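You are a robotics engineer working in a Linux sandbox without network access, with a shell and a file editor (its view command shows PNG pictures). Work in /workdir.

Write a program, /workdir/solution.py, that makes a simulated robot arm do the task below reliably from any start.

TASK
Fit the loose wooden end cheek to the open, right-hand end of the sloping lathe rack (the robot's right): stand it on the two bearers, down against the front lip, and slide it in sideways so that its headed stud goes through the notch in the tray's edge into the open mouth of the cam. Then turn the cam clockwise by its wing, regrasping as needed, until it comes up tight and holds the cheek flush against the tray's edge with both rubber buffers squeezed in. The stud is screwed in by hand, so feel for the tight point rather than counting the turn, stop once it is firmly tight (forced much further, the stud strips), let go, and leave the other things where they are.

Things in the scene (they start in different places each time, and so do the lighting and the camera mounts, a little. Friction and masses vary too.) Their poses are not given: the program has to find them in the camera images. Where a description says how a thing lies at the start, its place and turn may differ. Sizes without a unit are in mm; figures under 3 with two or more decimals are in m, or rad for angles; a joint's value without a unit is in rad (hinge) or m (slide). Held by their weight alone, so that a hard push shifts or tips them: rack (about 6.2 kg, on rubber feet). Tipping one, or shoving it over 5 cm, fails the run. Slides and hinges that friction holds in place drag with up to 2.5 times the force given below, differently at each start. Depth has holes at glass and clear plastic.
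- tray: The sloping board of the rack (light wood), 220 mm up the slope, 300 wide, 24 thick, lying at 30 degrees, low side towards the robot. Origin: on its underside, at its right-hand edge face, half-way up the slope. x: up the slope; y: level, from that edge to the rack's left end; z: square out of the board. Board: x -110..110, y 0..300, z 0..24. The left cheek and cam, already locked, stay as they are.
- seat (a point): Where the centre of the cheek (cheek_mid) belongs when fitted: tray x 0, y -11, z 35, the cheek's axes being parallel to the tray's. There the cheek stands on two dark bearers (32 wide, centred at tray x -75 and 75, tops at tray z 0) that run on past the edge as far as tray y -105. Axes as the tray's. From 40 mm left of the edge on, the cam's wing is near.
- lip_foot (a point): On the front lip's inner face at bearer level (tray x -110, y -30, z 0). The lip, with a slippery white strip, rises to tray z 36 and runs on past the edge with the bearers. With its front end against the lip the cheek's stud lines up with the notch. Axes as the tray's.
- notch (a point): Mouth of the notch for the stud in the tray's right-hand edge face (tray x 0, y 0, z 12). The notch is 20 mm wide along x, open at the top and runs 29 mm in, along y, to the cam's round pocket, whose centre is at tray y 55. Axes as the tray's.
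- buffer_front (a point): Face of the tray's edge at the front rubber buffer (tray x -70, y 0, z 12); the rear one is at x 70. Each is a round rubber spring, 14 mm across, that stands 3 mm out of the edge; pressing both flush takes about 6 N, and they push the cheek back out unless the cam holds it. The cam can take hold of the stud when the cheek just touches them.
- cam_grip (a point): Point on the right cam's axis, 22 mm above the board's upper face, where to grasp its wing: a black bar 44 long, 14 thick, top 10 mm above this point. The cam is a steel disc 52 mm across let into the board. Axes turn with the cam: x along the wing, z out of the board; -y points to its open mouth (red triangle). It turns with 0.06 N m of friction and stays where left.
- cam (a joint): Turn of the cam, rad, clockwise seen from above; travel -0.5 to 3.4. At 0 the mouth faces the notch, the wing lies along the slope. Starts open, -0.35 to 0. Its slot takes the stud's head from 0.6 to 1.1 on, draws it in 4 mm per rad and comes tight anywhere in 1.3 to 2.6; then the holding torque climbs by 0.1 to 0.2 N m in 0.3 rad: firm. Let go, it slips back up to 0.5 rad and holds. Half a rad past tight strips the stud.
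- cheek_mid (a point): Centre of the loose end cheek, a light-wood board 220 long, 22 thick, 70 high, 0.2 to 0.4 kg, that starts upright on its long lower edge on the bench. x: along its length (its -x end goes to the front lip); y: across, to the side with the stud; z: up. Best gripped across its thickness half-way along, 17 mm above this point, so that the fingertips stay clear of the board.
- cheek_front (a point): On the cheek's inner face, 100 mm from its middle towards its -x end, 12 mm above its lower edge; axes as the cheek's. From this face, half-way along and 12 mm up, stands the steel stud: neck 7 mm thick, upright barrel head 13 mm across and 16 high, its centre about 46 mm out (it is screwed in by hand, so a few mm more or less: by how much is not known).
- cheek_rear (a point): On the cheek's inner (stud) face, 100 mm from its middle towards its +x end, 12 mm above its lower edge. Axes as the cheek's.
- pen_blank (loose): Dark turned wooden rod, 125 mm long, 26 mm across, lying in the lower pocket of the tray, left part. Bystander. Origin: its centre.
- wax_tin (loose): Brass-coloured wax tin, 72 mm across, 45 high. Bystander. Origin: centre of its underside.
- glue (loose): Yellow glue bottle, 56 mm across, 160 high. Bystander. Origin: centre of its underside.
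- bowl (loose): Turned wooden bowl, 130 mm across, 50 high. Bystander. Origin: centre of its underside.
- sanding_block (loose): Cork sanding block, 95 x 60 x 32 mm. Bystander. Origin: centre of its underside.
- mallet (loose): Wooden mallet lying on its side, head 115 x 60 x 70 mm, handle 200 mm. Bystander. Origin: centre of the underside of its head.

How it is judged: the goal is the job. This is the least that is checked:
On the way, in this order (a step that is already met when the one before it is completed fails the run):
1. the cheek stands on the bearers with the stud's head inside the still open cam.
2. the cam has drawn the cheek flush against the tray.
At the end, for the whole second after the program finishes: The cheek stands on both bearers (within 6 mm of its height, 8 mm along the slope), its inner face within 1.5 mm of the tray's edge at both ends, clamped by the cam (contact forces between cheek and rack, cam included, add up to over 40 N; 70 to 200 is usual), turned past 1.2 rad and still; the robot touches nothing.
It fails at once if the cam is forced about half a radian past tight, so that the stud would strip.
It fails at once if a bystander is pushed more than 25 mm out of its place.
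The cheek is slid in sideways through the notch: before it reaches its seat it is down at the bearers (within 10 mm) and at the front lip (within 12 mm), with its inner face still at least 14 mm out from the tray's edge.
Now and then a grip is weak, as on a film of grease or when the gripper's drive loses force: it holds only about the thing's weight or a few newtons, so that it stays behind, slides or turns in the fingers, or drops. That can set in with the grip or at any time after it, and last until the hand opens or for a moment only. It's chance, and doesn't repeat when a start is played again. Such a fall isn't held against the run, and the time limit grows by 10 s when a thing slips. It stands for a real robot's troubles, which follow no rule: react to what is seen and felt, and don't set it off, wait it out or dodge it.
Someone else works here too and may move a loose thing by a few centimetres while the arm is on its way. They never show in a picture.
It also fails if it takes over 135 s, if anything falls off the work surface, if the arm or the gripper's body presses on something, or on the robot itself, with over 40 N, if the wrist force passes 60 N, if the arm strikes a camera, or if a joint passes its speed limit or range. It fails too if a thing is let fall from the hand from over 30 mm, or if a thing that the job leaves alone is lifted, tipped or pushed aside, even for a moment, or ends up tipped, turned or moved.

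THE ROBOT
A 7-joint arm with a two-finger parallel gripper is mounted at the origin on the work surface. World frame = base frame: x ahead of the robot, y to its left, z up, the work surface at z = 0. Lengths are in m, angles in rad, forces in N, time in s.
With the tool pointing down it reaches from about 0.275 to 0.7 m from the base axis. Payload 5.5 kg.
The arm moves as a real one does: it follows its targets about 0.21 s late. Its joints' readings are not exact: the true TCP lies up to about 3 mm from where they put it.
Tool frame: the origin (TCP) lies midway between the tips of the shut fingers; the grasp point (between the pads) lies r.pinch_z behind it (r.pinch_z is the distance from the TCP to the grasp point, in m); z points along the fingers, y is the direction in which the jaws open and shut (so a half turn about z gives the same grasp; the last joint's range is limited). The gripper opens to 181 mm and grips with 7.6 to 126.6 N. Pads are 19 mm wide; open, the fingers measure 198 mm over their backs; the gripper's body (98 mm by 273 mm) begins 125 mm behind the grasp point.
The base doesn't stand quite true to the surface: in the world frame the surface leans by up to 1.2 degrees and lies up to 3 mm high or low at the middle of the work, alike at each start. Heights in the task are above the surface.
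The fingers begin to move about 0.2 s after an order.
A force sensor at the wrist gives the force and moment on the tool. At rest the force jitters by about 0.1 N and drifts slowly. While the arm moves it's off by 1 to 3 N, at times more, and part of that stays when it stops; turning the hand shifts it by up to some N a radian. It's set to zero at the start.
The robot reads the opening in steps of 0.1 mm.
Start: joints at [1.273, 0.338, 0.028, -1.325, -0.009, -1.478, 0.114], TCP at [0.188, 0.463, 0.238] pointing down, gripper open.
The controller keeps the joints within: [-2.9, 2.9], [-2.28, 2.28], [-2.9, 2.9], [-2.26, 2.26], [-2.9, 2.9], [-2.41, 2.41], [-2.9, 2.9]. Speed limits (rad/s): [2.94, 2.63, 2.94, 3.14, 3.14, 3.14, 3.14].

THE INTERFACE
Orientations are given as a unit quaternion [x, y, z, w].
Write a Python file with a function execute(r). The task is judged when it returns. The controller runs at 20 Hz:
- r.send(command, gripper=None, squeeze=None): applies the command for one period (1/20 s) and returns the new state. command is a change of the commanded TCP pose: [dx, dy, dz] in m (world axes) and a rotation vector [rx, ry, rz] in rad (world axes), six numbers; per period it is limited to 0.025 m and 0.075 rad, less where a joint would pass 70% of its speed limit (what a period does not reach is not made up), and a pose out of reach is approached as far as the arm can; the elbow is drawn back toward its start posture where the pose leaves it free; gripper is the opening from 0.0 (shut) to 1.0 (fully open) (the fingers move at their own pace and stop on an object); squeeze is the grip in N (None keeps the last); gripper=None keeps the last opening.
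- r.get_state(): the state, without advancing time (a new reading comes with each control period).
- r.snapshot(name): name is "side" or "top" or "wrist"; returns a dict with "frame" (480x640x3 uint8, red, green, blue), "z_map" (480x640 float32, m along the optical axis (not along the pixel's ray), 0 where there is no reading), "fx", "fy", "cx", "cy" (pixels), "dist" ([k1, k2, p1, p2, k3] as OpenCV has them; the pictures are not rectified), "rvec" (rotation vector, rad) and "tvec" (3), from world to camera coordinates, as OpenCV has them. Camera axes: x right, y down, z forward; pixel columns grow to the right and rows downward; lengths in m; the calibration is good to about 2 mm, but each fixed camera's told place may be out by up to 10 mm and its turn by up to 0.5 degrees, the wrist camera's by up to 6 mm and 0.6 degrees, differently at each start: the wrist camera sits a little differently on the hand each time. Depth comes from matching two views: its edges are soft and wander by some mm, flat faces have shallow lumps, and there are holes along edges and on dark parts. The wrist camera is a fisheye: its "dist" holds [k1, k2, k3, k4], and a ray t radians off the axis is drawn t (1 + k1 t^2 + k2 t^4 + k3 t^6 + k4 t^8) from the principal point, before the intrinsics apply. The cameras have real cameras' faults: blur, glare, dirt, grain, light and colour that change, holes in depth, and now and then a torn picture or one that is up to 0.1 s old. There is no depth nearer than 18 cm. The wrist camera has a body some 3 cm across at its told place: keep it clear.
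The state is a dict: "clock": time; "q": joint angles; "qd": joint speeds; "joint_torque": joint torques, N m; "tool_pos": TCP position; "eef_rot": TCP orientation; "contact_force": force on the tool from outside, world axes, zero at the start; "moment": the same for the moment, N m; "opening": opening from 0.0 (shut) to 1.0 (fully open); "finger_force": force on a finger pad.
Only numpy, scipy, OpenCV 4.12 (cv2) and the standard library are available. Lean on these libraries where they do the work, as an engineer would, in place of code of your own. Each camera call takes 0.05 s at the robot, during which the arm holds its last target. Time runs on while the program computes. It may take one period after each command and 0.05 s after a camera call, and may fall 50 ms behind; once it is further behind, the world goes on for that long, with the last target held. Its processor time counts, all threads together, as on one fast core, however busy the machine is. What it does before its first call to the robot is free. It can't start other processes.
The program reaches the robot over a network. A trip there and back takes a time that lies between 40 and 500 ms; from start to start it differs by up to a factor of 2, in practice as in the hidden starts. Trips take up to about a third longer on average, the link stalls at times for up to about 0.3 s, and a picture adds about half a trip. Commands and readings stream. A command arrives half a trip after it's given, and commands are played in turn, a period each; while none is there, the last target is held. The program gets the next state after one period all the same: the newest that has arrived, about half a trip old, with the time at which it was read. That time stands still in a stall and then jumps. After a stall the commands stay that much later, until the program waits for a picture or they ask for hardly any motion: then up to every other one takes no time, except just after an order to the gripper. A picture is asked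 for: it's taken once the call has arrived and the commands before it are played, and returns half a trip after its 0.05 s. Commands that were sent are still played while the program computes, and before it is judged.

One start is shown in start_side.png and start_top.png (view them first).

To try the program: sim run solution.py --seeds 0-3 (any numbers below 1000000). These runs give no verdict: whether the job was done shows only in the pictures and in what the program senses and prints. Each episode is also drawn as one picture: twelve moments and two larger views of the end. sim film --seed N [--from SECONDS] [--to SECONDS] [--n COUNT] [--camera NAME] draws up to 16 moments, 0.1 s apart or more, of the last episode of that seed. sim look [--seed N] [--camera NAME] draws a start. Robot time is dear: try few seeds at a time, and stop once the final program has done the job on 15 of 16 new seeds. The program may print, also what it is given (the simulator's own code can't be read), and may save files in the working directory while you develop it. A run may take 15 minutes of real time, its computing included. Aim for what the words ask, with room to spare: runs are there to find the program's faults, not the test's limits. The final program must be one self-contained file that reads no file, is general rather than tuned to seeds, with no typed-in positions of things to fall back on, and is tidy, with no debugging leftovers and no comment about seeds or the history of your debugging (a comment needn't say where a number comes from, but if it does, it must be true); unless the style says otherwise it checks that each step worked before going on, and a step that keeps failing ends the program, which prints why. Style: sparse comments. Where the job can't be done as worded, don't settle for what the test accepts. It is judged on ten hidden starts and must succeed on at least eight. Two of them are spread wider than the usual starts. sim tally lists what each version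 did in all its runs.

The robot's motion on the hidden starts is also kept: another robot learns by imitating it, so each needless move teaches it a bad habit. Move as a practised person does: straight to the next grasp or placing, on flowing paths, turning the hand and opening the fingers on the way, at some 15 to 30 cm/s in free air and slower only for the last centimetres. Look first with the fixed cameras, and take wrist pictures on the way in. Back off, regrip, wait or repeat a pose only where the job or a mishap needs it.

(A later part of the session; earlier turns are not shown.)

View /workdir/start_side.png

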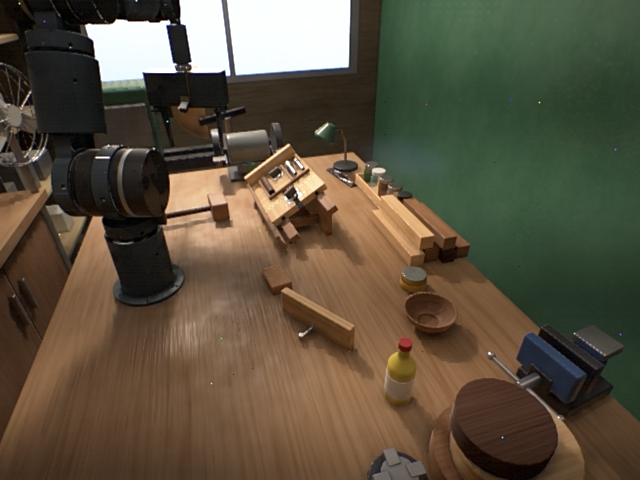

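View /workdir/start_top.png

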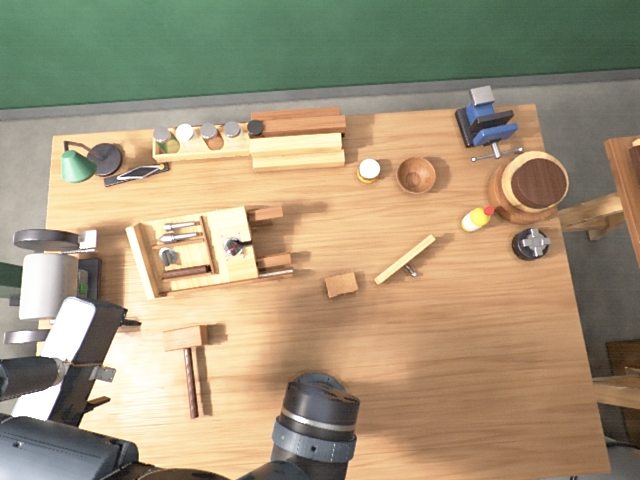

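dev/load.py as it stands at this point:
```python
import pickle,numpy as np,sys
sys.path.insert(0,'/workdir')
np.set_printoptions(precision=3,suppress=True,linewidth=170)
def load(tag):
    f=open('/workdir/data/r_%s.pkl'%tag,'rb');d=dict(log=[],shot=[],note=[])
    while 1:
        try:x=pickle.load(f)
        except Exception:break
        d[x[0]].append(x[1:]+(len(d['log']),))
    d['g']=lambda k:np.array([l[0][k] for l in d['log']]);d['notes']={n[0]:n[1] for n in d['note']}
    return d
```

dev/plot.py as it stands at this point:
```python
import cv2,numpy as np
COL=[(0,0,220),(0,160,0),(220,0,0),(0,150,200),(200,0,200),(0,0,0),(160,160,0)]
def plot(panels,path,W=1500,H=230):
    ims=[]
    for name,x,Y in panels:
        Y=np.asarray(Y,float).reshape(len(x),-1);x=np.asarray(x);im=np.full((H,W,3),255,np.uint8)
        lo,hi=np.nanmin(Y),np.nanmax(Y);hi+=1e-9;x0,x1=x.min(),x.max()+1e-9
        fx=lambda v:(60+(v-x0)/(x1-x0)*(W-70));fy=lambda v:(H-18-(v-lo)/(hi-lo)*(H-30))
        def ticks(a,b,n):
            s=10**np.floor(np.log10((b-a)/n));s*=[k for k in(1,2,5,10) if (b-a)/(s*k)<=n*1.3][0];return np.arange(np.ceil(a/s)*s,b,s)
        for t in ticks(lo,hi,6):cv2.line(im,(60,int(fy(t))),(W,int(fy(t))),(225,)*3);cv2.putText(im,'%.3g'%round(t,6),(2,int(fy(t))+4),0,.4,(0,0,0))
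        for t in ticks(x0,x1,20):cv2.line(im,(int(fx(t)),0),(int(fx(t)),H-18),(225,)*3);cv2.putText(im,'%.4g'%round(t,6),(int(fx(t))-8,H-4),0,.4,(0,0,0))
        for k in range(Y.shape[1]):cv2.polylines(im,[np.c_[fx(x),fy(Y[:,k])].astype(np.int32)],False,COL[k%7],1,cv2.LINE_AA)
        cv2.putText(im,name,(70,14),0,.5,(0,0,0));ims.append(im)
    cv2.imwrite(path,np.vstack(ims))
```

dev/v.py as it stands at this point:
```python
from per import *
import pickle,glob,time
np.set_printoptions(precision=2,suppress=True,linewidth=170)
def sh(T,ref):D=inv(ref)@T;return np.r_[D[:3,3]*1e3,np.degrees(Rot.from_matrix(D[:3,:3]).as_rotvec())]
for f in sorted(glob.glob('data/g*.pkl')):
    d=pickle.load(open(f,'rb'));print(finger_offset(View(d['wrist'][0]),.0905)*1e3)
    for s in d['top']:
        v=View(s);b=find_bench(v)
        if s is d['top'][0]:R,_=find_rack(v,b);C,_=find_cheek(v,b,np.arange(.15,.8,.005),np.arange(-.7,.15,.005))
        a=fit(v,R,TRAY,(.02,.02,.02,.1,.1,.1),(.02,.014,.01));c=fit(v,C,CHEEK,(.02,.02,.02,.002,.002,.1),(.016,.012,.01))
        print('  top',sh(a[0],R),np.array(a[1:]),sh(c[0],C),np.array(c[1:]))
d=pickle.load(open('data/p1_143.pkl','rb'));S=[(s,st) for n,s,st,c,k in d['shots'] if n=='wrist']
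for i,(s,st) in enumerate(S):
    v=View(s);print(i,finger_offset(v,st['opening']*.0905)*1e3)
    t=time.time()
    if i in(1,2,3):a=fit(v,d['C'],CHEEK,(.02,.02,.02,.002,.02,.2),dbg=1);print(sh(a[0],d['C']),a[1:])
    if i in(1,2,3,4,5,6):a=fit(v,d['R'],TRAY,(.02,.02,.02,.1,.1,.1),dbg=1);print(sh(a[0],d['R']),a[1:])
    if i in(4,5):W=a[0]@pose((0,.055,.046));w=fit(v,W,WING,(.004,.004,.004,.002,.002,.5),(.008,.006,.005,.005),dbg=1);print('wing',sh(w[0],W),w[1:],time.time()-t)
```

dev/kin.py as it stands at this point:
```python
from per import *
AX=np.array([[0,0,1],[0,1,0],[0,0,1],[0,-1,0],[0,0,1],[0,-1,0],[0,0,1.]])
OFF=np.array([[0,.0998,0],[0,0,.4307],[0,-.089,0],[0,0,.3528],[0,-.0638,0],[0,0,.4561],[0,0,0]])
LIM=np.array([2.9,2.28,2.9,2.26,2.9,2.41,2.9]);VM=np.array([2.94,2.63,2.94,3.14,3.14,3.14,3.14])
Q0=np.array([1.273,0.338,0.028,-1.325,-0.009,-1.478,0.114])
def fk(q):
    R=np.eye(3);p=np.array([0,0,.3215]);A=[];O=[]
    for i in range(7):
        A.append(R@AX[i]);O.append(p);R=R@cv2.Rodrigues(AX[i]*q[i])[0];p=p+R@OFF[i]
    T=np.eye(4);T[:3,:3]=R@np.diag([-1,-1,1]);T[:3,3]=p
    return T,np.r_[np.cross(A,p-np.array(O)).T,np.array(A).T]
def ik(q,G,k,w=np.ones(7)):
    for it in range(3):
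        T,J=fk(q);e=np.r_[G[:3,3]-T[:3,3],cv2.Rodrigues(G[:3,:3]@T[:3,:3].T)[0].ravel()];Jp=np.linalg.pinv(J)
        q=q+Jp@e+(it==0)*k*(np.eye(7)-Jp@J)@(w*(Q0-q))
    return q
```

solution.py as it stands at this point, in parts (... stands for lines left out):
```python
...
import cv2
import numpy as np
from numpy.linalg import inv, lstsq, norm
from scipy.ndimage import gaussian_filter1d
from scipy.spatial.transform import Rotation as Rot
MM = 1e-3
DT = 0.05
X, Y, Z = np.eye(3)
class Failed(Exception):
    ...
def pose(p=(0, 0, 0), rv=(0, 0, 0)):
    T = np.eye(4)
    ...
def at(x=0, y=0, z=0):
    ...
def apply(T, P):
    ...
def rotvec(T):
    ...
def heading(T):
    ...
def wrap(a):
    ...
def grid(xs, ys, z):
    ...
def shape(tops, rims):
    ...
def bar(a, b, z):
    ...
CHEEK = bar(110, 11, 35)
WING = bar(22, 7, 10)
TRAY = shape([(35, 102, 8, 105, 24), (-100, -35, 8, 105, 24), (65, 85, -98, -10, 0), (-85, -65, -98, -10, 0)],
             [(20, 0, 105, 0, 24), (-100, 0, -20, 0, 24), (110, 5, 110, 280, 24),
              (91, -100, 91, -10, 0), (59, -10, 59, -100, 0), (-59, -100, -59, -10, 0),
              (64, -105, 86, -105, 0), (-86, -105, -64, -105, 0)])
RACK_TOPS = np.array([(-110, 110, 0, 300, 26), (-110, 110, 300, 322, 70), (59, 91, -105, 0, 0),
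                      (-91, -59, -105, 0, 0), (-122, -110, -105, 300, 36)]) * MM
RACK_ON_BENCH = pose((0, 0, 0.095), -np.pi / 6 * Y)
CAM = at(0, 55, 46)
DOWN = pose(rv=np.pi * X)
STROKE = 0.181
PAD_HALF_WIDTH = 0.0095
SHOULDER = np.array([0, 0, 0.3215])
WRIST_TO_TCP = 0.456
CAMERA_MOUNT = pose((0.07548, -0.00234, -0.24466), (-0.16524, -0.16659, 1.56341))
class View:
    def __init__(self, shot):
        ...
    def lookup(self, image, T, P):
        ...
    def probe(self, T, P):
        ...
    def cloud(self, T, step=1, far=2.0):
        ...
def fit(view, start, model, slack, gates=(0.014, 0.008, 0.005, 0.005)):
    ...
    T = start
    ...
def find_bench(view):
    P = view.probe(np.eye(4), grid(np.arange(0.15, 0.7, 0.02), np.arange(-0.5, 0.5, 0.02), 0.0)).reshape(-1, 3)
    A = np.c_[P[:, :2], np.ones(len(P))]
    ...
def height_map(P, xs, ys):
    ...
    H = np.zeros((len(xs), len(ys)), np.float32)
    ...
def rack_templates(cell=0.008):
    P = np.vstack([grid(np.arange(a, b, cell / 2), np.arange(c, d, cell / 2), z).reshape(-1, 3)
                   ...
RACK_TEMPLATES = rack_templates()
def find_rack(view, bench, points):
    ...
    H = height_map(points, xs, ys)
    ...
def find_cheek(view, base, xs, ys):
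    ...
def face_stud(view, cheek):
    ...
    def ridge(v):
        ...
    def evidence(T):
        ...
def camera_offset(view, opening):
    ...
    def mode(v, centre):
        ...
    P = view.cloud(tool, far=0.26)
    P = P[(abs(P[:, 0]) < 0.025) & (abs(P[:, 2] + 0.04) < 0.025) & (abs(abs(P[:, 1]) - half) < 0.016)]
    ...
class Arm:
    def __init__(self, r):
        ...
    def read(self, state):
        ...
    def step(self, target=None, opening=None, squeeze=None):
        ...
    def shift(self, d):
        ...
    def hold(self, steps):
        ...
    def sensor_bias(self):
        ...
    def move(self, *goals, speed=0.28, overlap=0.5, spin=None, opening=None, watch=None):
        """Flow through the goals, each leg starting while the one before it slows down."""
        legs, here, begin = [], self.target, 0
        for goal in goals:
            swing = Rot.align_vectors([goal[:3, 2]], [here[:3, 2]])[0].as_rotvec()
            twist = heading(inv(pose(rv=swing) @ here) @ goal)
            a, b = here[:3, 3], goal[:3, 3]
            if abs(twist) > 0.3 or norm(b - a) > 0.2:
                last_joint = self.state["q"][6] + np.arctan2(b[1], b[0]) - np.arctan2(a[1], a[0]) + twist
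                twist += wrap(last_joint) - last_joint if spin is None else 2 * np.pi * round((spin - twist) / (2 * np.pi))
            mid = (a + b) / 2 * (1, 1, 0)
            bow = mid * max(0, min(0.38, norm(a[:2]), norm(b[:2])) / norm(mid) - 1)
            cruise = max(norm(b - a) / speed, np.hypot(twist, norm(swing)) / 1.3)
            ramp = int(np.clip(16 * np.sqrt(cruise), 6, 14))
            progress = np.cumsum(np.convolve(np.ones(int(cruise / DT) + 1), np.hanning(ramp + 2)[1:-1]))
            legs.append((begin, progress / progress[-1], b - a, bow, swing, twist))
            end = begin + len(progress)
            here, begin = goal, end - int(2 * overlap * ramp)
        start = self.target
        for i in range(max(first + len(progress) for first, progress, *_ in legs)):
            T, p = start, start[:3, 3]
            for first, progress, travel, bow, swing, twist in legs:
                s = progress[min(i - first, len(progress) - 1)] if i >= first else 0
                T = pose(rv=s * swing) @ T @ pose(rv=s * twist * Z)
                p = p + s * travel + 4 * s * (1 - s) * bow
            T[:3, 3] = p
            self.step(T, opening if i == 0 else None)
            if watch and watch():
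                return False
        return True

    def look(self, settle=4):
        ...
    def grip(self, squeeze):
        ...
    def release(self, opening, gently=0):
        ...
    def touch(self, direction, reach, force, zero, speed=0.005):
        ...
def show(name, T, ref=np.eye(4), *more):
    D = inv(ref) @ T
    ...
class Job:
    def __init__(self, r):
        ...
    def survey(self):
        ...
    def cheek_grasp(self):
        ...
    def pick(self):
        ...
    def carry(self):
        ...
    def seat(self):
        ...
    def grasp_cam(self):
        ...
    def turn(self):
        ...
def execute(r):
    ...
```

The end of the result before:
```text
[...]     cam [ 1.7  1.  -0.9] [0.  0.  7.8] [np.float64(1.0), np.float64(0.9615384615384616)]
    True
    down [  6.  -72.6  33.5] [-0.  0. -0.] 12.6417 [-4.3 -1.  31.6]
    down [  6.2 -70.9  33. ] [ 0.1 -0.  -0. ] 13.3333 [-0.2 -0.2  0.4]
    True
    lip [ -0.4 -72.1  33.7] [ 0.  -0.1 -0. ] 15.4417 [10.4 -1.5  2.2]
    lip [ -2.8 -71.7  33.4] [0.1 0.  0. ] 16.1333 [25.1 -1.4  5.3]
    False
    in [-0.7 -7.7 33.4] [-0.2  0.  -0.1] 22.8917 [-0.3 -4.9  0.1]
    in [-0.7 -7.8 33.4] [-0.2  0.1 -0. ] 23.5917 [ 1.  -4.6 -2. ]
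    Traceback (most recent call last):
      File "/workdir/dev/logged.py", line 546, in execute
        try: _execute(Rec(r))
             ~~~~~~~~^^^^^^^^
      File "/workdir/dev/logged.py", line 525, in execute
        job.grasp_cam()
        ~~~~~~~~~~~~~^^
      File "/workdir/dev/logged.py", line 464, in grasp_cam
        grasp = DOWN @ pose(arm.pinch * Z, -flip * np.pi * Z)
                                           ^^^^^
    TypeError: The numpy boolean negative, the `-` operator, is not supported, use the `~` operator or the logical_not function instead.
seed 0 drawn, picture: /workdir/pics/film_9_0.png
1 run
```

```bash
cd /workdir; cat > dev/ps.py <<'E'
from load import *
from plot import plot
from solution import *
d=load(sys.argv[1]);g=d['g'];t=g('clock');R=d['notes']['rack'];t0,t1=float(sys.argv[2]),float(sys.argv[3])
k=(t>t0)&(t<t1);P=apply(inv(R),g('tool_pos'))*1e3
C=np.cumsum([l[1][:3] for l in d['log']],0)@R[:3,:3]*1e3;C+=P[k][0]-C[k][0]
F=g('contact_force')@R[:3,:3];F-=F[k][0]
c=lambda v,i,w:np.c_[P[k,i],C[k,i]].clip(np.median(P[k,i])-w,np.median(P[k,i])+w)
plot([('x',t[k],c(0,0,9)),('y',t[k],np.c_[P[k,1],C[k,1]].clip(-25,0)),('z',t[k],c(0,2,6)),('F',t[k],F[k]),('open',t[k],g('opening')[k]*181),('qd',t[k],g('qd')[k,:6].clip(-.03,.03))],'pics/plot.png')
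E
python3 dev/ps.py 071679 9.5 27
```

View /workdir/pics/plot.png

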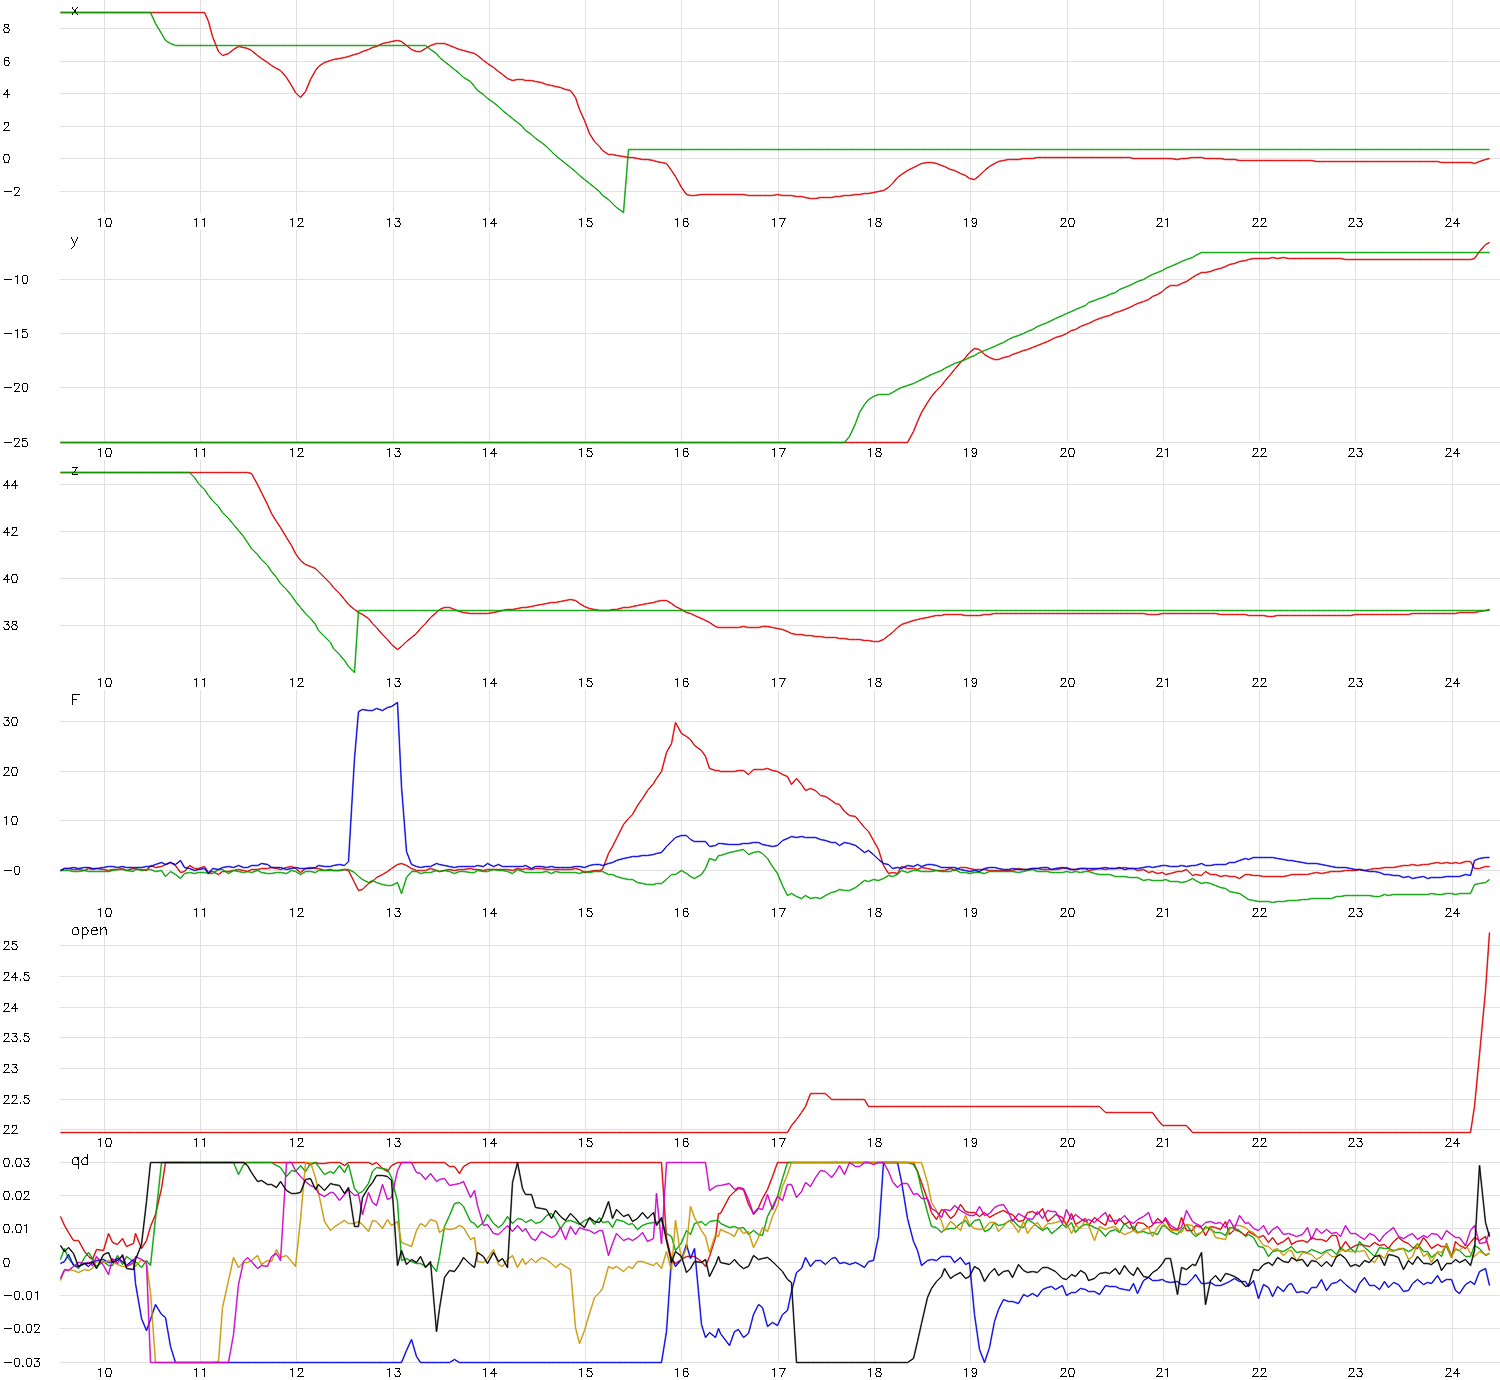

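```bash
cd /workdir; cat > dev/v.py <<'E'
from load import *
from plot import plot
d=load('071679');g=d['g'];t=g('clock');k=t<10.5
plot([('q',t[k],g('q')[k]),('qd',t[k],g('qd')[k]),('F',t[k],g('contact_force')[k]),('p',t[k],g('tool_pos')[k]),('ff',t[k],np.c_[g('finger_force'),g('opening')*181][k].clip(0,60))],'pics/plot.png')
E
python3 dev/v.py
```

View /workdir/pics/plot.png

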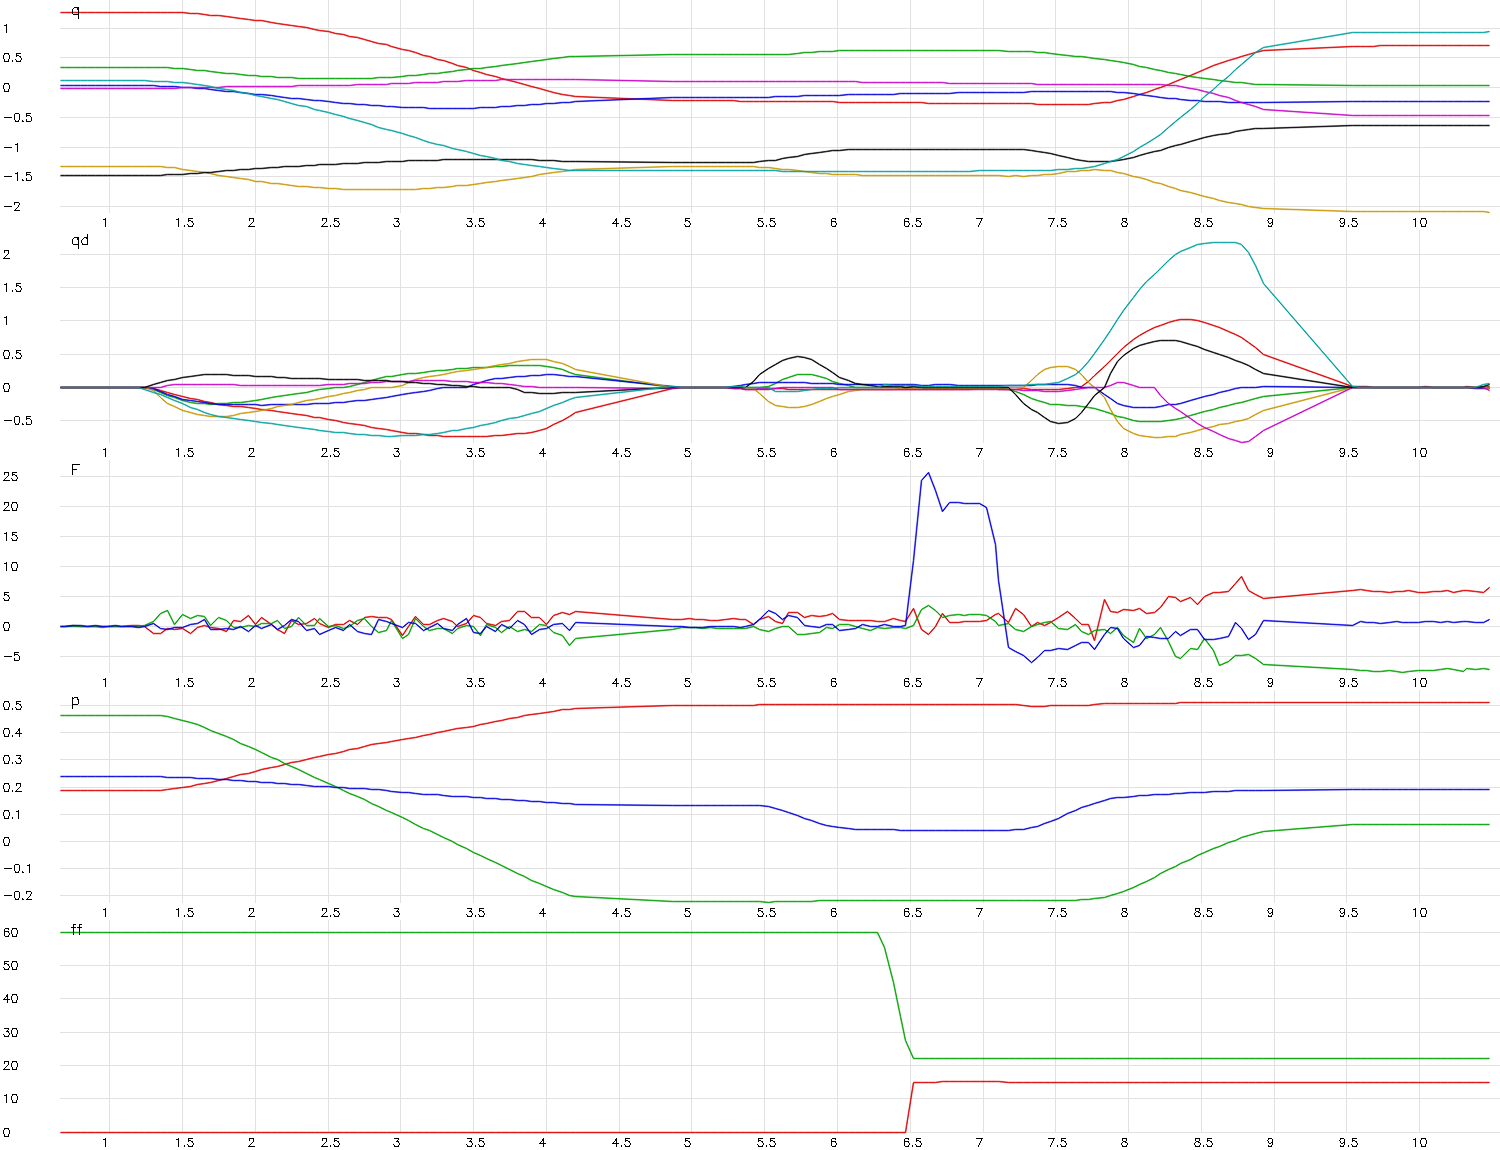

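```bash
cd /workdir; python3 - <<'E'
s=open('/workdir/solution.py').read()
old=s[s.index("            if abs(twist) > 0.3 or"):s.index("            mid = (a + b)")]
new='''            (x0, y0, _), (x1, y1, _) = (apply(T, -WRIST_TO_TCP * Z) for T in (here, goal))
            sweep = wrap(np.arctan2(y1, x1) - np.arctan2(y0, x0))
            if spin is not None:
                twist += 2 * np.pi * round((spin - twist) / (2 * np.pi)) * (goal is goals[-1])
            elif abs(twist) > 0.3 or norm(b - a) > 0.2:
                last_joint = self.state["q"][6] + sweep + twist
                twist += wrap(last_joint) - last_joint
'''
s=s.replace(old,new)
s=s.replace("np.hypot(twist, norm(swing)) / 1.3)","np.hypot(twist, norm(swing)) / 1.3,\n                         abs(twist + 1.4 * sweep) / 1.5, norm(swing) / 0.4)")
open('/workdir/solution.py','w').write(s)
E
cat > dev/ks.py <<'E'
from load import *
import kin,solution as S
from solution import *
W=np.array([0,1,1,1,1,1,0.])
class Fake:
    pinch_z=.0115
    def __init__(s):s.q=kin.Q0.copy();s.T=kin.fk(s.q)[0];s.peak=np.zeros(7);s.lim=np.zeros(7);s.n=0
    def get_state(s):
        T=kin.fk(s.q)[0];return dict(q=s.q,tool_pos=T[:3,3],eef_rot=Rot.from_matrix(T[:3,:3]).as_quat(),opening=1,contact_force=np.zeros(3),moment=np.zeros(3),clock=0,finger_force=0)
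    def send(s,c,**k):
        p=s.T[:3,3]+c[:3];s.T=pose(rv=c[3:])@s.T;s.T[:3,3]=p;q=s.q
        for it in range(2):
            T,J=kin.fk(q);e=np.r_[p-T[:3,3],cv2.Rodrigues(s.T[:3,:3]@T[:3,:3].T)[0].ravel()];Jp=np.linalg.pinv(J)
            N=np.eye(7)-Jp@J;q=q+Jp@e+(it==0)*.028*N@(W*(kin.Q0-q))
            if abs(q[6])>2.9:q=q+N[:,6]/N[6,6]*(np.sign(q[6])*2.9-q[6])
        s.peak=np.maximum(s.peak,abs(q-s.q)/.05/kin.VM);s.lim=np.maximum(s.lim,abs(q));s.q=q;s.n+=1
        return s.get_state()
    def rep(s):
        o='%.1fs pk %.2f(j%d) q3 %.2f q4 %.2f q7 %5.2f|'%(s.n*.05,s.peak.max(),s.peak.argmax()+1,s.lim[2],s.lim[3],s.q[6]);s.peak*=0;s.lim*=0;s.n=0;return o
if __name__=='__main__':
  rng=np.random.default_rng(0);S.print=lambda *a:0
  for i in range(40):
    f=Fake();j=Job(f);a=j.arm;u=rng.uniform
    rx,ry,ra=u(.51,.64),u(-.02,.24),u(-.3,.3);cx,cy,ca=u(.35,.58),u(-.45,-.17),u(-np.pi,np.pi)
    if i%4==0:ca=wrap(np.arctan2(cy,cx)+np.pi+u(-.2,.3))
    j.rack=pose((rx,ry,0),ra*Z)@RACK_ON_BENCH;C=pose((cx,cy,.035),ca*Z);G=j.cheek_grasp()
    a.move(C@at(z=95)@G);a.hold(6);o=f.rep();a.move(C@G);a.hold(12);f.rep()
    a.move(pose(.12*Z)@a.target,j.rack@at(8,-72,100)@G);a.hold(6);o+=f.rep()
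    a.move(j.rack@at(0,-72,35)@G);a.hold(60);a.move(j.rack@at(0,-12,35)@G);a.hold(60);o+=f.rep()
    an=u(-.35,0);flip=int(f.q[6]+an>.1);cam=j.rack@CAM@pose(rv=-an*Z);G=DOWN@pose(.0115*Z,-flip*np.pi*Z)
    a.move(pose(j.rack[:3,2]*.048)@a.target,cam@at(z=52)@G,spin=-flip*np.pi,overlap=.3);a.move(cam@G);a.hold(20);o+=f.rep()
    while an<2.9:d=.03 if an<1 else .012;an+=d;a.step(a.target@pose(rv=d*Z))
    print(np.round([rx,ry,ra,cx,cy,ca],2),o,flip,f.rep())
E
python3 dev/ks.py
```

```text
[ 0.59  0.05 -0.28  0.35 -0.22  2.68] 3.6s pk 644.10(j3) q3 103.05 q4 24.92 q7 -2.70|4.0s pk 1.03(j6) q3 10.15 q4 10.73 q7  0.08|7.1s pk 0.53(j7) q3 9.72 q4 10.52 q7  0.64|4.9s pk 0.37(j7) q3 9.80 q4 10.49 q7 -2.14| 1 9.8s pk 0.19(j7) q3 9.79 q4 10.37 q7  0.86|
[ 0.58  0.22  0.19  0.35 -0.21 -2.93] 4.2s pk 0.26(j7) q3 0.67 q4 1.73 q7  2.33|3.8s pk 0.29(j7) q3 0.36 q4 2.06 q7  0.45|7.1s pk 0.28(j1) q3 0.39 q4 2.09 q7  0.52|4.9s pk 0.38(j7) q3 0.44 q4 2.03 q7 -2.28| 1 9.8s pk 0.14(j7) q3 0.64 q4 1.99 q7  0.18|
[ 0.53  0.2   0.02  0.42 -0.33 -2.96] 4.2s pk 0.25(j7) q3 0.59 q4 1.68 q7  2.21|3.7s pk 0.30(j7) q3 0.26 q4 2.23 q7  0.87|7.1s pk 0.27(j5) q3 0.31 q4 2.30 q7  1.11|5.1s pk 0.38(j7) q3 0.31 q4 2.11 q7 -2.10| 1 10.1s pk 0.16(j7) q3 0.75 q4 2.07 q7  0.54|
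[ 0.6   0.15  0.07  0.44 -0.17  3.02] 4.4s pk 0.28(j7) q3 0.61 q4 1.68 q7  2.81|4.0s pk 0.33(j7) q3 0.29 q4 2.08 q7  0.44|7.1s pk 0.29(j1) q3 0.39 q4 2.11 q7  0.53|5.0s pk 0.37(j7) q3 0.45 q4 2.05 q7 -2.30| 1 9.7s pk 0.14(j7) q3 0.65 q4 2.01 q7  0.17|
[ 0.59  0.16 -0.07  0.38 -0.25  2.52] 3.7s pk 0.89(j3) q3 0.31 q4 1.76 q7 -2.90|4.0s pk 0.56(j7) q3 0.26 q4 2.16 q7  0.87|7.1s pk 0.24(j5) q3 0.37 q4 2.19 q7  0.96|5.0s pk 0.38(j7) q3 0.39 q4 2.00 q7 -2.09| 1 9.9s pk 0.15(j7) q3 0.65 q4 1.96 q7  0.48|
[ 0.63  0.22 -0.09  0.48 -0.36  0.59] 4.1s pk 0.26(j1) q3 0.39 q4 1.71 q7 -1.19|3.2s pk 0.50(j7) q3 0.17 q4 1.93 q7  0.99|7.1s pk 0.22(j6) q3 0.38 q4 1.96 q7  0.99|5.0s pk 0.39(j7) q3 0.39 q4 1.83 q7 -2.09| 1 9.9s pk 0.15(j7) q3 0.53 q4 1.78 q7  0.65|
[ 0.56  0.21 -0.16  0.49 -0.43  2.09] 4.4s pk 0.35(j7) q3 0.35 q4 1.73 q7 -2.70|4.1s pk 0.62(j7) q3 0.22 q4 2.10 q7  1.28|7.1s pk 0.25(j6) q3 0.37 q4 2.15 q7  1.33|4.9s pk 0.39(j7) q3 0.37 q4 1.97 q7 -1.73| 1 9.7s pk 0.16(j7) q3 0.60 q4 1.89 q7  0.87|
[ 0.54  0.21 -0.26  0.43 -0.41 -0.31] 4.2s pk 0.26(j1) q3 0.43 q4 1.70 q7 -0.43|3.4s pk 0.44(j7) q3 0.33 q4 2.21 q7  1.49|7.1s pk 0.22(j5) q3 0.26 q4 2.25 q7  1.56|4.9s pk 0.40(j7) q3 0.24 q4 2.01 q7 -1.59| 1 9.7s pk 0.17(j7) q3 0.56 q4 1.88 q7  1.07|
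[ 0.54 -0.01 -0.06  0.4  -0.42  2.27] 4.2s pk 0.57(j3) q3 0.35 q4 1.73 q7 -2.90|3.5s pk 0.53(j7) q3 0.21 q4 2.10 q7  0.03|7.1s pk 0.42(j7) q3 0.27 q4 2.15 q7  0.31|5.0s pk 0.35(j7) q3 0.32 q4 2.24 q7 -2.40| 1 9.8s pk 0.16(j7) q3 0.80 q4 2.22 q7 -0.02|
[ 0.54  0.22 -0.08  0.37 -0.27  2.68] 4.7s pk 0.26(j7) q3 0.65 q4 1.67 q7  2.87|4.1s pk 0.26(j7) q3 0.43 q4 2.21 q7  1.23|7.1s pk 0.24(j6) q3 0.32 q4 2.26 q7  1.36|5.0s pk 0.39(j7) q3 0.32 q4 2.06 q7 -1.86| 1 9.9s pk 0.16(j7) q3 0.66 q4 1.97 q7  0.80|
[ 0.63  0.11 -0.04  0.49 -0.17  2.82] 3.5s pk 0.89(j3) q3 0.45 q4 1.73 q7 -2.90|3.8s pk 0.53(j7) q3 0.42 q4 1.95 q7  0.49|7.1s pk 0.24(j1) q3 0.40 q4 1.97 q7  0.55|5.0s pk 0.37(j7) q3 0.45 q4 1.97 q7 -2.34| 1 9.9s pk 0.14(j7) q3 0.60 q4 1.92 q7  0.25|
[ 0.61  0.11  0.02  0.53 -0.33  1.47] 4.1s pk 0.29(j7) q3 0.35 q4 1.72 q7 -1.96|3.0s pk 0.59(j7) q3 0.31 q4 1.97 q7  0.33|7.1s pk 0.29(j1) q3 0.43 q4 2.00 q7  0.44|4.9s pk 0.37(j7) q3 0.49 q4 2.04 q7 -2.33| 1 9.8s pk 0.14(j7) q3 0.64 q4 2.00 q7  0.14|
[ 0.63  0.01  0.14  0.56 -0.18  3.07] 4.4s pk 0.32(j7) q3 0.52 q4 1.62 q7  2.87|4.0s pk 0.42(j7) q3 0.23 q4 1.90 q7 -0.38|7.1s pk 0.27(j1) q3 0.14 q4 1.92 q7 -0.28|2.3s pk 0.37(j7) q3 0.23 q4 1.95 q7  0.01| 0 9.6s pk 0.16(j7) q3 0.44 q4 1.94 q7  2.70|
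[ 0.63  0.02  0.28  0.55 -0.22 -0.13] 3.8s pk 0.25(j1) q3 0.37 q4 1.68 q7 -0.22|2.7s pk 0.20(j6) q3 0.05 q4 1.76 q7 -0.68|7.1s pk 0.22(j1) q3 0.07 q4 1.86 q7 -0.60|2.3s pk 0.22(j1) q3 0.11 q4 1.94 q7 -0.61| 0 10.0s pk 0.17(j7) q3 0.34 q4 1.93 q7  2.41|
[ 0.61  0.22 -0.14  0.47 -0.33  2.71] 4.7s pk 0.31(j7) q3 0.58 q4 1.67 q7  2.90|4.0s pk 0.28(j7) q3 0.37 q4 2.03 q7  1.17|7.1s pk 0.21(j6) q3 0.32 q4 2.05 q7  1.16|5.1s pk 0.39(j7) q3 0.32 q4 1.85 q7 -2.10| 1 10.2s pk 0.16(j7) q3 0.53 q4 1.78 q7  0.76|
[ 0.61  0.14 -0.28  0.52 -0.45  1.62] 4.5s pk 0.31(j7) q3 0.38 q4 1.74 q7 -2.23|3.7s pk 0.63(j7) q3 0.35 q4 1.98 q7  1.17|7.1s pk 0.25(j6) q3 0.44 q4 2.03 q7  1.20|5.0s pk 0.39(j7) q3 0.44 q4 1.89 q7 -1.87| 1 9.8s pk 0.16(j7) q3 0.57 q4 1.84 q7  0.82|
[ 0.63 -0.    0.2   0.37 -0.35  2.66] 4.7s pk 0.25(j7) q3 0.62 q4 1.66 q7  2.77|4.4s pk 0.37(j7) q3 0.26 q4 1.86 q7 -0.56|7.1s pk 0.24(j1) q3 0.18 q4 1.90 q7 -0.49|2.3s pk 0.25(j1) q3 0.13 q4 1.96 q7 -0.37| 0 9.8s pk 0.17(j7) q3 0.36 q4 1.95 q7  2.50|
[ 0.54  0.04  0.23  0.4  -0.42 -1.33] 4.2s pk 0.26(j1) q3 0.48 q4 1.69 q7  0.51|2.8s pk 0.27(j7) q3 0.14 q4 2.02 q7 -0.51|7.1s pk 0.35(j7) q3 0.17 q4 2.09 q7 -0.31|2.3s pk 0.33(j7) q3 0.20 q4 2.23 q7  0.00| 0 9.8s pk 0.17(j7) q3 0.58 q4 2.21 q7  2.76|
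[ 0.58  0.19  0.04  0.42 -0.33  2.  ] 4.0s pk 0.34(j7) q3 0.33 q4 1.71 q7 -2.63|3.7s pk 0.60(j7) q3 0.18 q4 2.08 q7  0.73|7.1s pk 0.24(j6) q3 0.45 q4 2.11 q7  0.78|5.0s pk 0.38(j7) q3 0.50 q4 2.01 q7 -2.12| 1 9.8s pk 0.15(j7) q3 0.67 q4 1.98 q7  0.39|
[ 0.63  0.08  0.03  0.49 -0.21 -2.23] 3.7s pk 0.25(j1) q3 0.53 q4 1.68 q7  1.76|3.2s pk 0.32(j7) q3 0.20 q4 1.98 q7  0.18|7.1s pk 0.30(j1) q3 0.30 q4 2.00 q7  0.27|2.3s pk 0.20(j1) q3 0.35 q4 1.91 q7  0.32| 0 9.9s pk 0.16(j7) q3 0.74 q4 1.89 q7  2.90|
[ 0.63 -0.01  0.19  0.45 -0.22  2.67] 3.6s pk 0.82(j3) q3 0.36 q4 1.73 q7 -2.90|3.3s pk 0.38(j7) q3 0.33 q4 1.77 q7 -0.63|7.1s pk 0.24(j1) q3 0.11 q4 1.88 q7 -0.50|2.3s pk 0.22(j1) q3 0.15 q4 1.97 q7 -0.53| 0 10.1s pk 0.17(j7) q3 0.39 q4 1.96 q7  2.51|
[ 0.59  0.05  0.12  0.57 -0.41  2.29] 4.4s pk 0.37(j7) q3 0.35 q4 1.74 q7 -2.80|3.2s pk 0.51(j7) q3 0.30 q4 1.92 q7 -0.26|7.1s pk 0.33(j7) q3 0.29 q4 2.00 q7 -0.06|2.4s pk 0.23(j5) q3 0.34 q4 2.05 q7 -0.01| 0 10.1s pk 0.15(j7) q3 0.60 q4 2.03 q7  2.88|
[ 0.56  0.09 -0.01  0.57 -0.23 -1.2 ] 3.9s pk 0.24(j1) q3 0.42 q4 1.66 q7  0.83|2.7s pk 0.32(j4) q3 0.04 q4 2.16 q7  0.42|7.1s pk 0.35(j7) q3 0.39 q4 2.21 q7  0.65|5.1s pk 0.37(j7) q3 0.42 q4 2.15 q7 -2.34| 1 10.0s pk 0.15(j7) q3 0.77 q4 2.13 q7  0.18|
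[ 0.62  0.21  0.01  0.43 -0.17 -1.16] 3.5s pk 0.26(j1) q3 0.50 q4 1.70 q7  0.74|2.7s pk 0.23(j5) q3 0.25 q4 1.98 q7  0.79|7.1s pk 0.22(j6) q3 0.38 q4 2.00 q7  0.79|5.1s pk 0.38(j7) q3 0.41 q4 1.91 q7 -2.27| 1 10.1s pk 0.15(j7) q3 0.57 q4 1.85 q7  0.46|
[ 0.62  0.19  0.1   0.57 -0.19  3.05] 4.4s pk 0.33(j7) q3 0.52 q4 1.62 q7  2.88|4.0s pk 0.33(j7) q3 0.23 q4 2.01 q7  0.50|7.1s pk 0.25(j1) q3 0.34 q4 2.02 q7  0.53|5.1s pk 0.37(j7) q3 0.38 q4 1.97 q7 -2.45| 1 10.0s pk 0.14(j7) q3 0.58 q4 1.91 q7  0.21|
[ 0.53  0.15  0.13  0.39 -0.34  2.58] 4.8s pk 0.26(j7) q3 0.64 q4 1.69 q7  2.88|4.4s pk 0.31(j7) q3 0.42 q4 2.14 q7  0.33|7.1s pk 0.36(j7) q3 0.30 q4 2.20 q7  0.60|5.0s pk 0.36(j7) q3 0.31 q4 2.20 q7 -2.21| 1 9.8s pk 0.16(j7) q3 0.81 q4 2.18 q7  0.17|
[ 0.59  0.03  0.02  0.47 -0.43  3.03] 4.4s pk 0.33(j7) q3 0.57 q4 1.69 q7  2.51|3.9s pk 0.36(j7) q3 0.21 q4 2.11 q7  0.01|7.1s pk 0.39(j7) q3 0.31 q4 2.14 q7  0.22|2.3s pk 0.22(j7) q3 0.37 q4 2.07 q7  0.41| 0 9.8s pk 0.14(j7) q3 0.76 q4 2.05 q7  2.90|
[ 0.51  0.18  0.29  0.49 -0.36 -1.96] 4.2s pk 0.26(j1) q3 0.51 q4 1.70 q7  1.28|3.2s pk 0.32(j7) q3 0.23 q4 2.15 q7  0.02|7.1s pk 0.42(j7) q3 0.23 q4 2.20 q7  0.35|5.0s pk 0.35(j7) q3 0.30 q4 2.24 q7 -2.38| 1 9.8s pk 0.16(j7) q3 0.80 q4 2.22 q7 -0.01|
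[ 0.54  0.13  0.06  0.57 -0.43  2.67] 4.7s pk 0.57(j3) q3 0.58 q4 1.73 q7  2.90|4.2s pk 0.37(j7) q3 0.47 q4 2.15 q7  0.39|7.1s pk 0.35(j7) q3 0.30 q4 2.21 q7  0.66|5.1s pk 0.37(j7) q3 0.31 q4 2.19 q7 -2.30| 1 10.1s pk 0.16(j7) q3 0.81 q4 2.17 q7  0.22|
[ 0.56 -0.    0.14  0.37 -0.34  2.35] 4.0s pk 0.71(j3) q3 0.32 q4 1.72 q7 -2.90|3.2s pk 0.44(j7) q3 0.22 q4 2.00 q7 -0.52|7.1s pk 0.36(j7) q3 0.19 q4 2.08 q7 -0.33|2.3s pk 0.32(j5) q3 0.23 q4 2.17 q7 -0.05| 0 9.9s pk 0.16(j7) q3 0.56 q4 2.16 q7  2.73|
[ 0.63  0.18  0.25  0.38 -0.43 -2.7 ] 4.2s pk 0.25(j1) q3 0.56 q4 1.67 q7  1.81|3.7s pk 0.30(j7) q3 0.28 q4 1.97 q7  0.05|7.1s pk 0.29(j1) q3 0.23 q4 1.97 q7  0.12|2.3s pk 0.26(j1) q3 0.31 q4 1.88 q7  0.32| 0 9.7s pk 0.16(j7) q3 0.59 q4 1.86 q7  2.90|
[ 0.59  0.11 -0.2   0.5  -0.36  1.32] 4.2s pk 0.28(j7) q3 0.36 q4 1.72 q7 -1.87|3.2s pk 0.67(j7) q3 0.27 q4 2.07 q7  0.99|7.1s pk 0.26(j6) q3 0.48 q4 2.12 q7  1.02|5.0s pk 0.39(j7) q3 0.50 q4 1.99 q7 -2.01| 1 9.9s pk 0.16(j7) q3 0.67 q4 1.96 q7  0.60|
[ 0.58  0.19 -0.24  0.48 -0.39  2.5 ] 4.2s pk 0.65(j3) q3 0.52 q4 1.73 q7 -2.90|4.4s pk 0.58(j7) q3 0.50 q4 2.14 q7  1.35|7.1s pk 0.22(j6) q3 0.30 q4 2.18 q7  1.39|4.9s pk 0.39(j7) q3 0.30 q4 1.96 q7 -1.63| 1 9.6s pk 0.16(j7) q3 0.57 q4 1.86 q7  0.92|
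[ 0.53  0.23  0.18  0.46 -0.22  0.65] 3.7s pk 0.25(j1) q3 0.37 q4 1.71 q7 -1.08|2.7s pk 0.53(j7) q3 0.14 q4 2.17 q7  0.62|7.1s pk 0.28(j7) q3 0.44 q4 2.22 q7  0.78|5.0s pk 0.38(j7) q3 0.48 q4 2.10 q7 -2.14| 1 9.8s pk 0.15(j7) q3 0.74 q4 2.07 q7  0.29|
[ 0.63 -0.    0.2   0.44 -0.36  3.1 ] 4.4s pk 0.28(j7) q3 0.58 q4 1.67 q7  2.43|4.0s pk 0.38(j7) q3 0.26 q4 1.87 q7 -0.55|7.1s pk 0.24(j1) q3 0.19 q4 1.90 q7 -0.49|2.3s pk 0.27(j7) q3 0.14 q4 1.96 q7 -0.28| 0 9.8s pk 0.17(j7) q3 0.37 q4 1.95 q7  2.52|
[ 0.57  0.09  0.23  0.37 -0.25  1.82] 3.7s pk 0.34(j7) q3 0.35 q4 1.75 q7 -2.38|2.9s pk 0.45(j7) q3 0.21 q4 1.96 q7 -0.33|7.1s pk 0.36(j7) q3 0.25 q4 2.04 q7 -0.14|2.3s pk 0.40(j7) q3 0.30 q4 2.10 q7  0.20| 0 9.7s pk 0.15(j7) q3 0.60 q4 2.08 q7  2.83|
[ 0.55  0.19 -0.16  0.43 -0.33  2.34] 4.0s pk 0.37(j7) q3 0.31 q4 1.72 q7 -2.90|4.2s pk 0.58(j7) q3 0.18 q4 2.18 q7  1.25|7.1s pk 0.24(j6) q3 0.33 q4 2.24 q7  1.36|5.0s pk 0.40(j7) q3 0.33 q4 2.05 q7 -1.86| 1 9.9s pk 0.16(j7) q3 0.65 q4 1.96 q7  0.83|
[ 0.51  0.17  0.21  0.38 -0.25  2.02] 3.7s pk 0.35(j7) q3 0.35 q4 1.77 q7 -2.51|3.2s pk 0.50(j7) q3 0.23 q4 2.11 q7  0.23|7.1s pk 0.38(j7) q3 0.28 q4 2.16 q7  0.49|4.9s pk 0.35(j7) q3 0.31 q4 2.24 q7 -2.10| 1 9.6s pk 0.16(j7) q3 0.83 q4 2.22 q7  0.13|
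[ 0.62  0.09  0.29  0.57 -0.31  1.59] 4.1s pk 0.30(j7) q3 0.32 q4 1.71 q7 -1.99|2.7s pk 0.36(j7) q3 0.17 q4 1.81 q7 -0.51|7.1s pk 0.26(j1) q3 0.16 q4 1.91 q7 -0.35|2.3s pk 0.35(j7) q3 0.23 q4 1.96 q7 -0.08| 0 9.6s pk 0.16(j7) q3 0.43 q4 1.95 q7  2.65|
[ 0.57  0.2   0.12  0.42 -0.24  0.44] 3.7s pk 0.26(j1) q3 0.39 q4 1.71 q7 -0.95|2.8s pk 0.45(j7) q3 0.18 q4 2.09 q7  0.59|7.1s pk 0.26(j1) q3 0.43 q4 2.13 q7  0.66|5.1s pk 0.38(j7) q3 0.49 q4 2.05 q7 -2.39| 1 10.2s pk 0.15(j7) q3 0.68 q4 2.01 q7  0.27|
```

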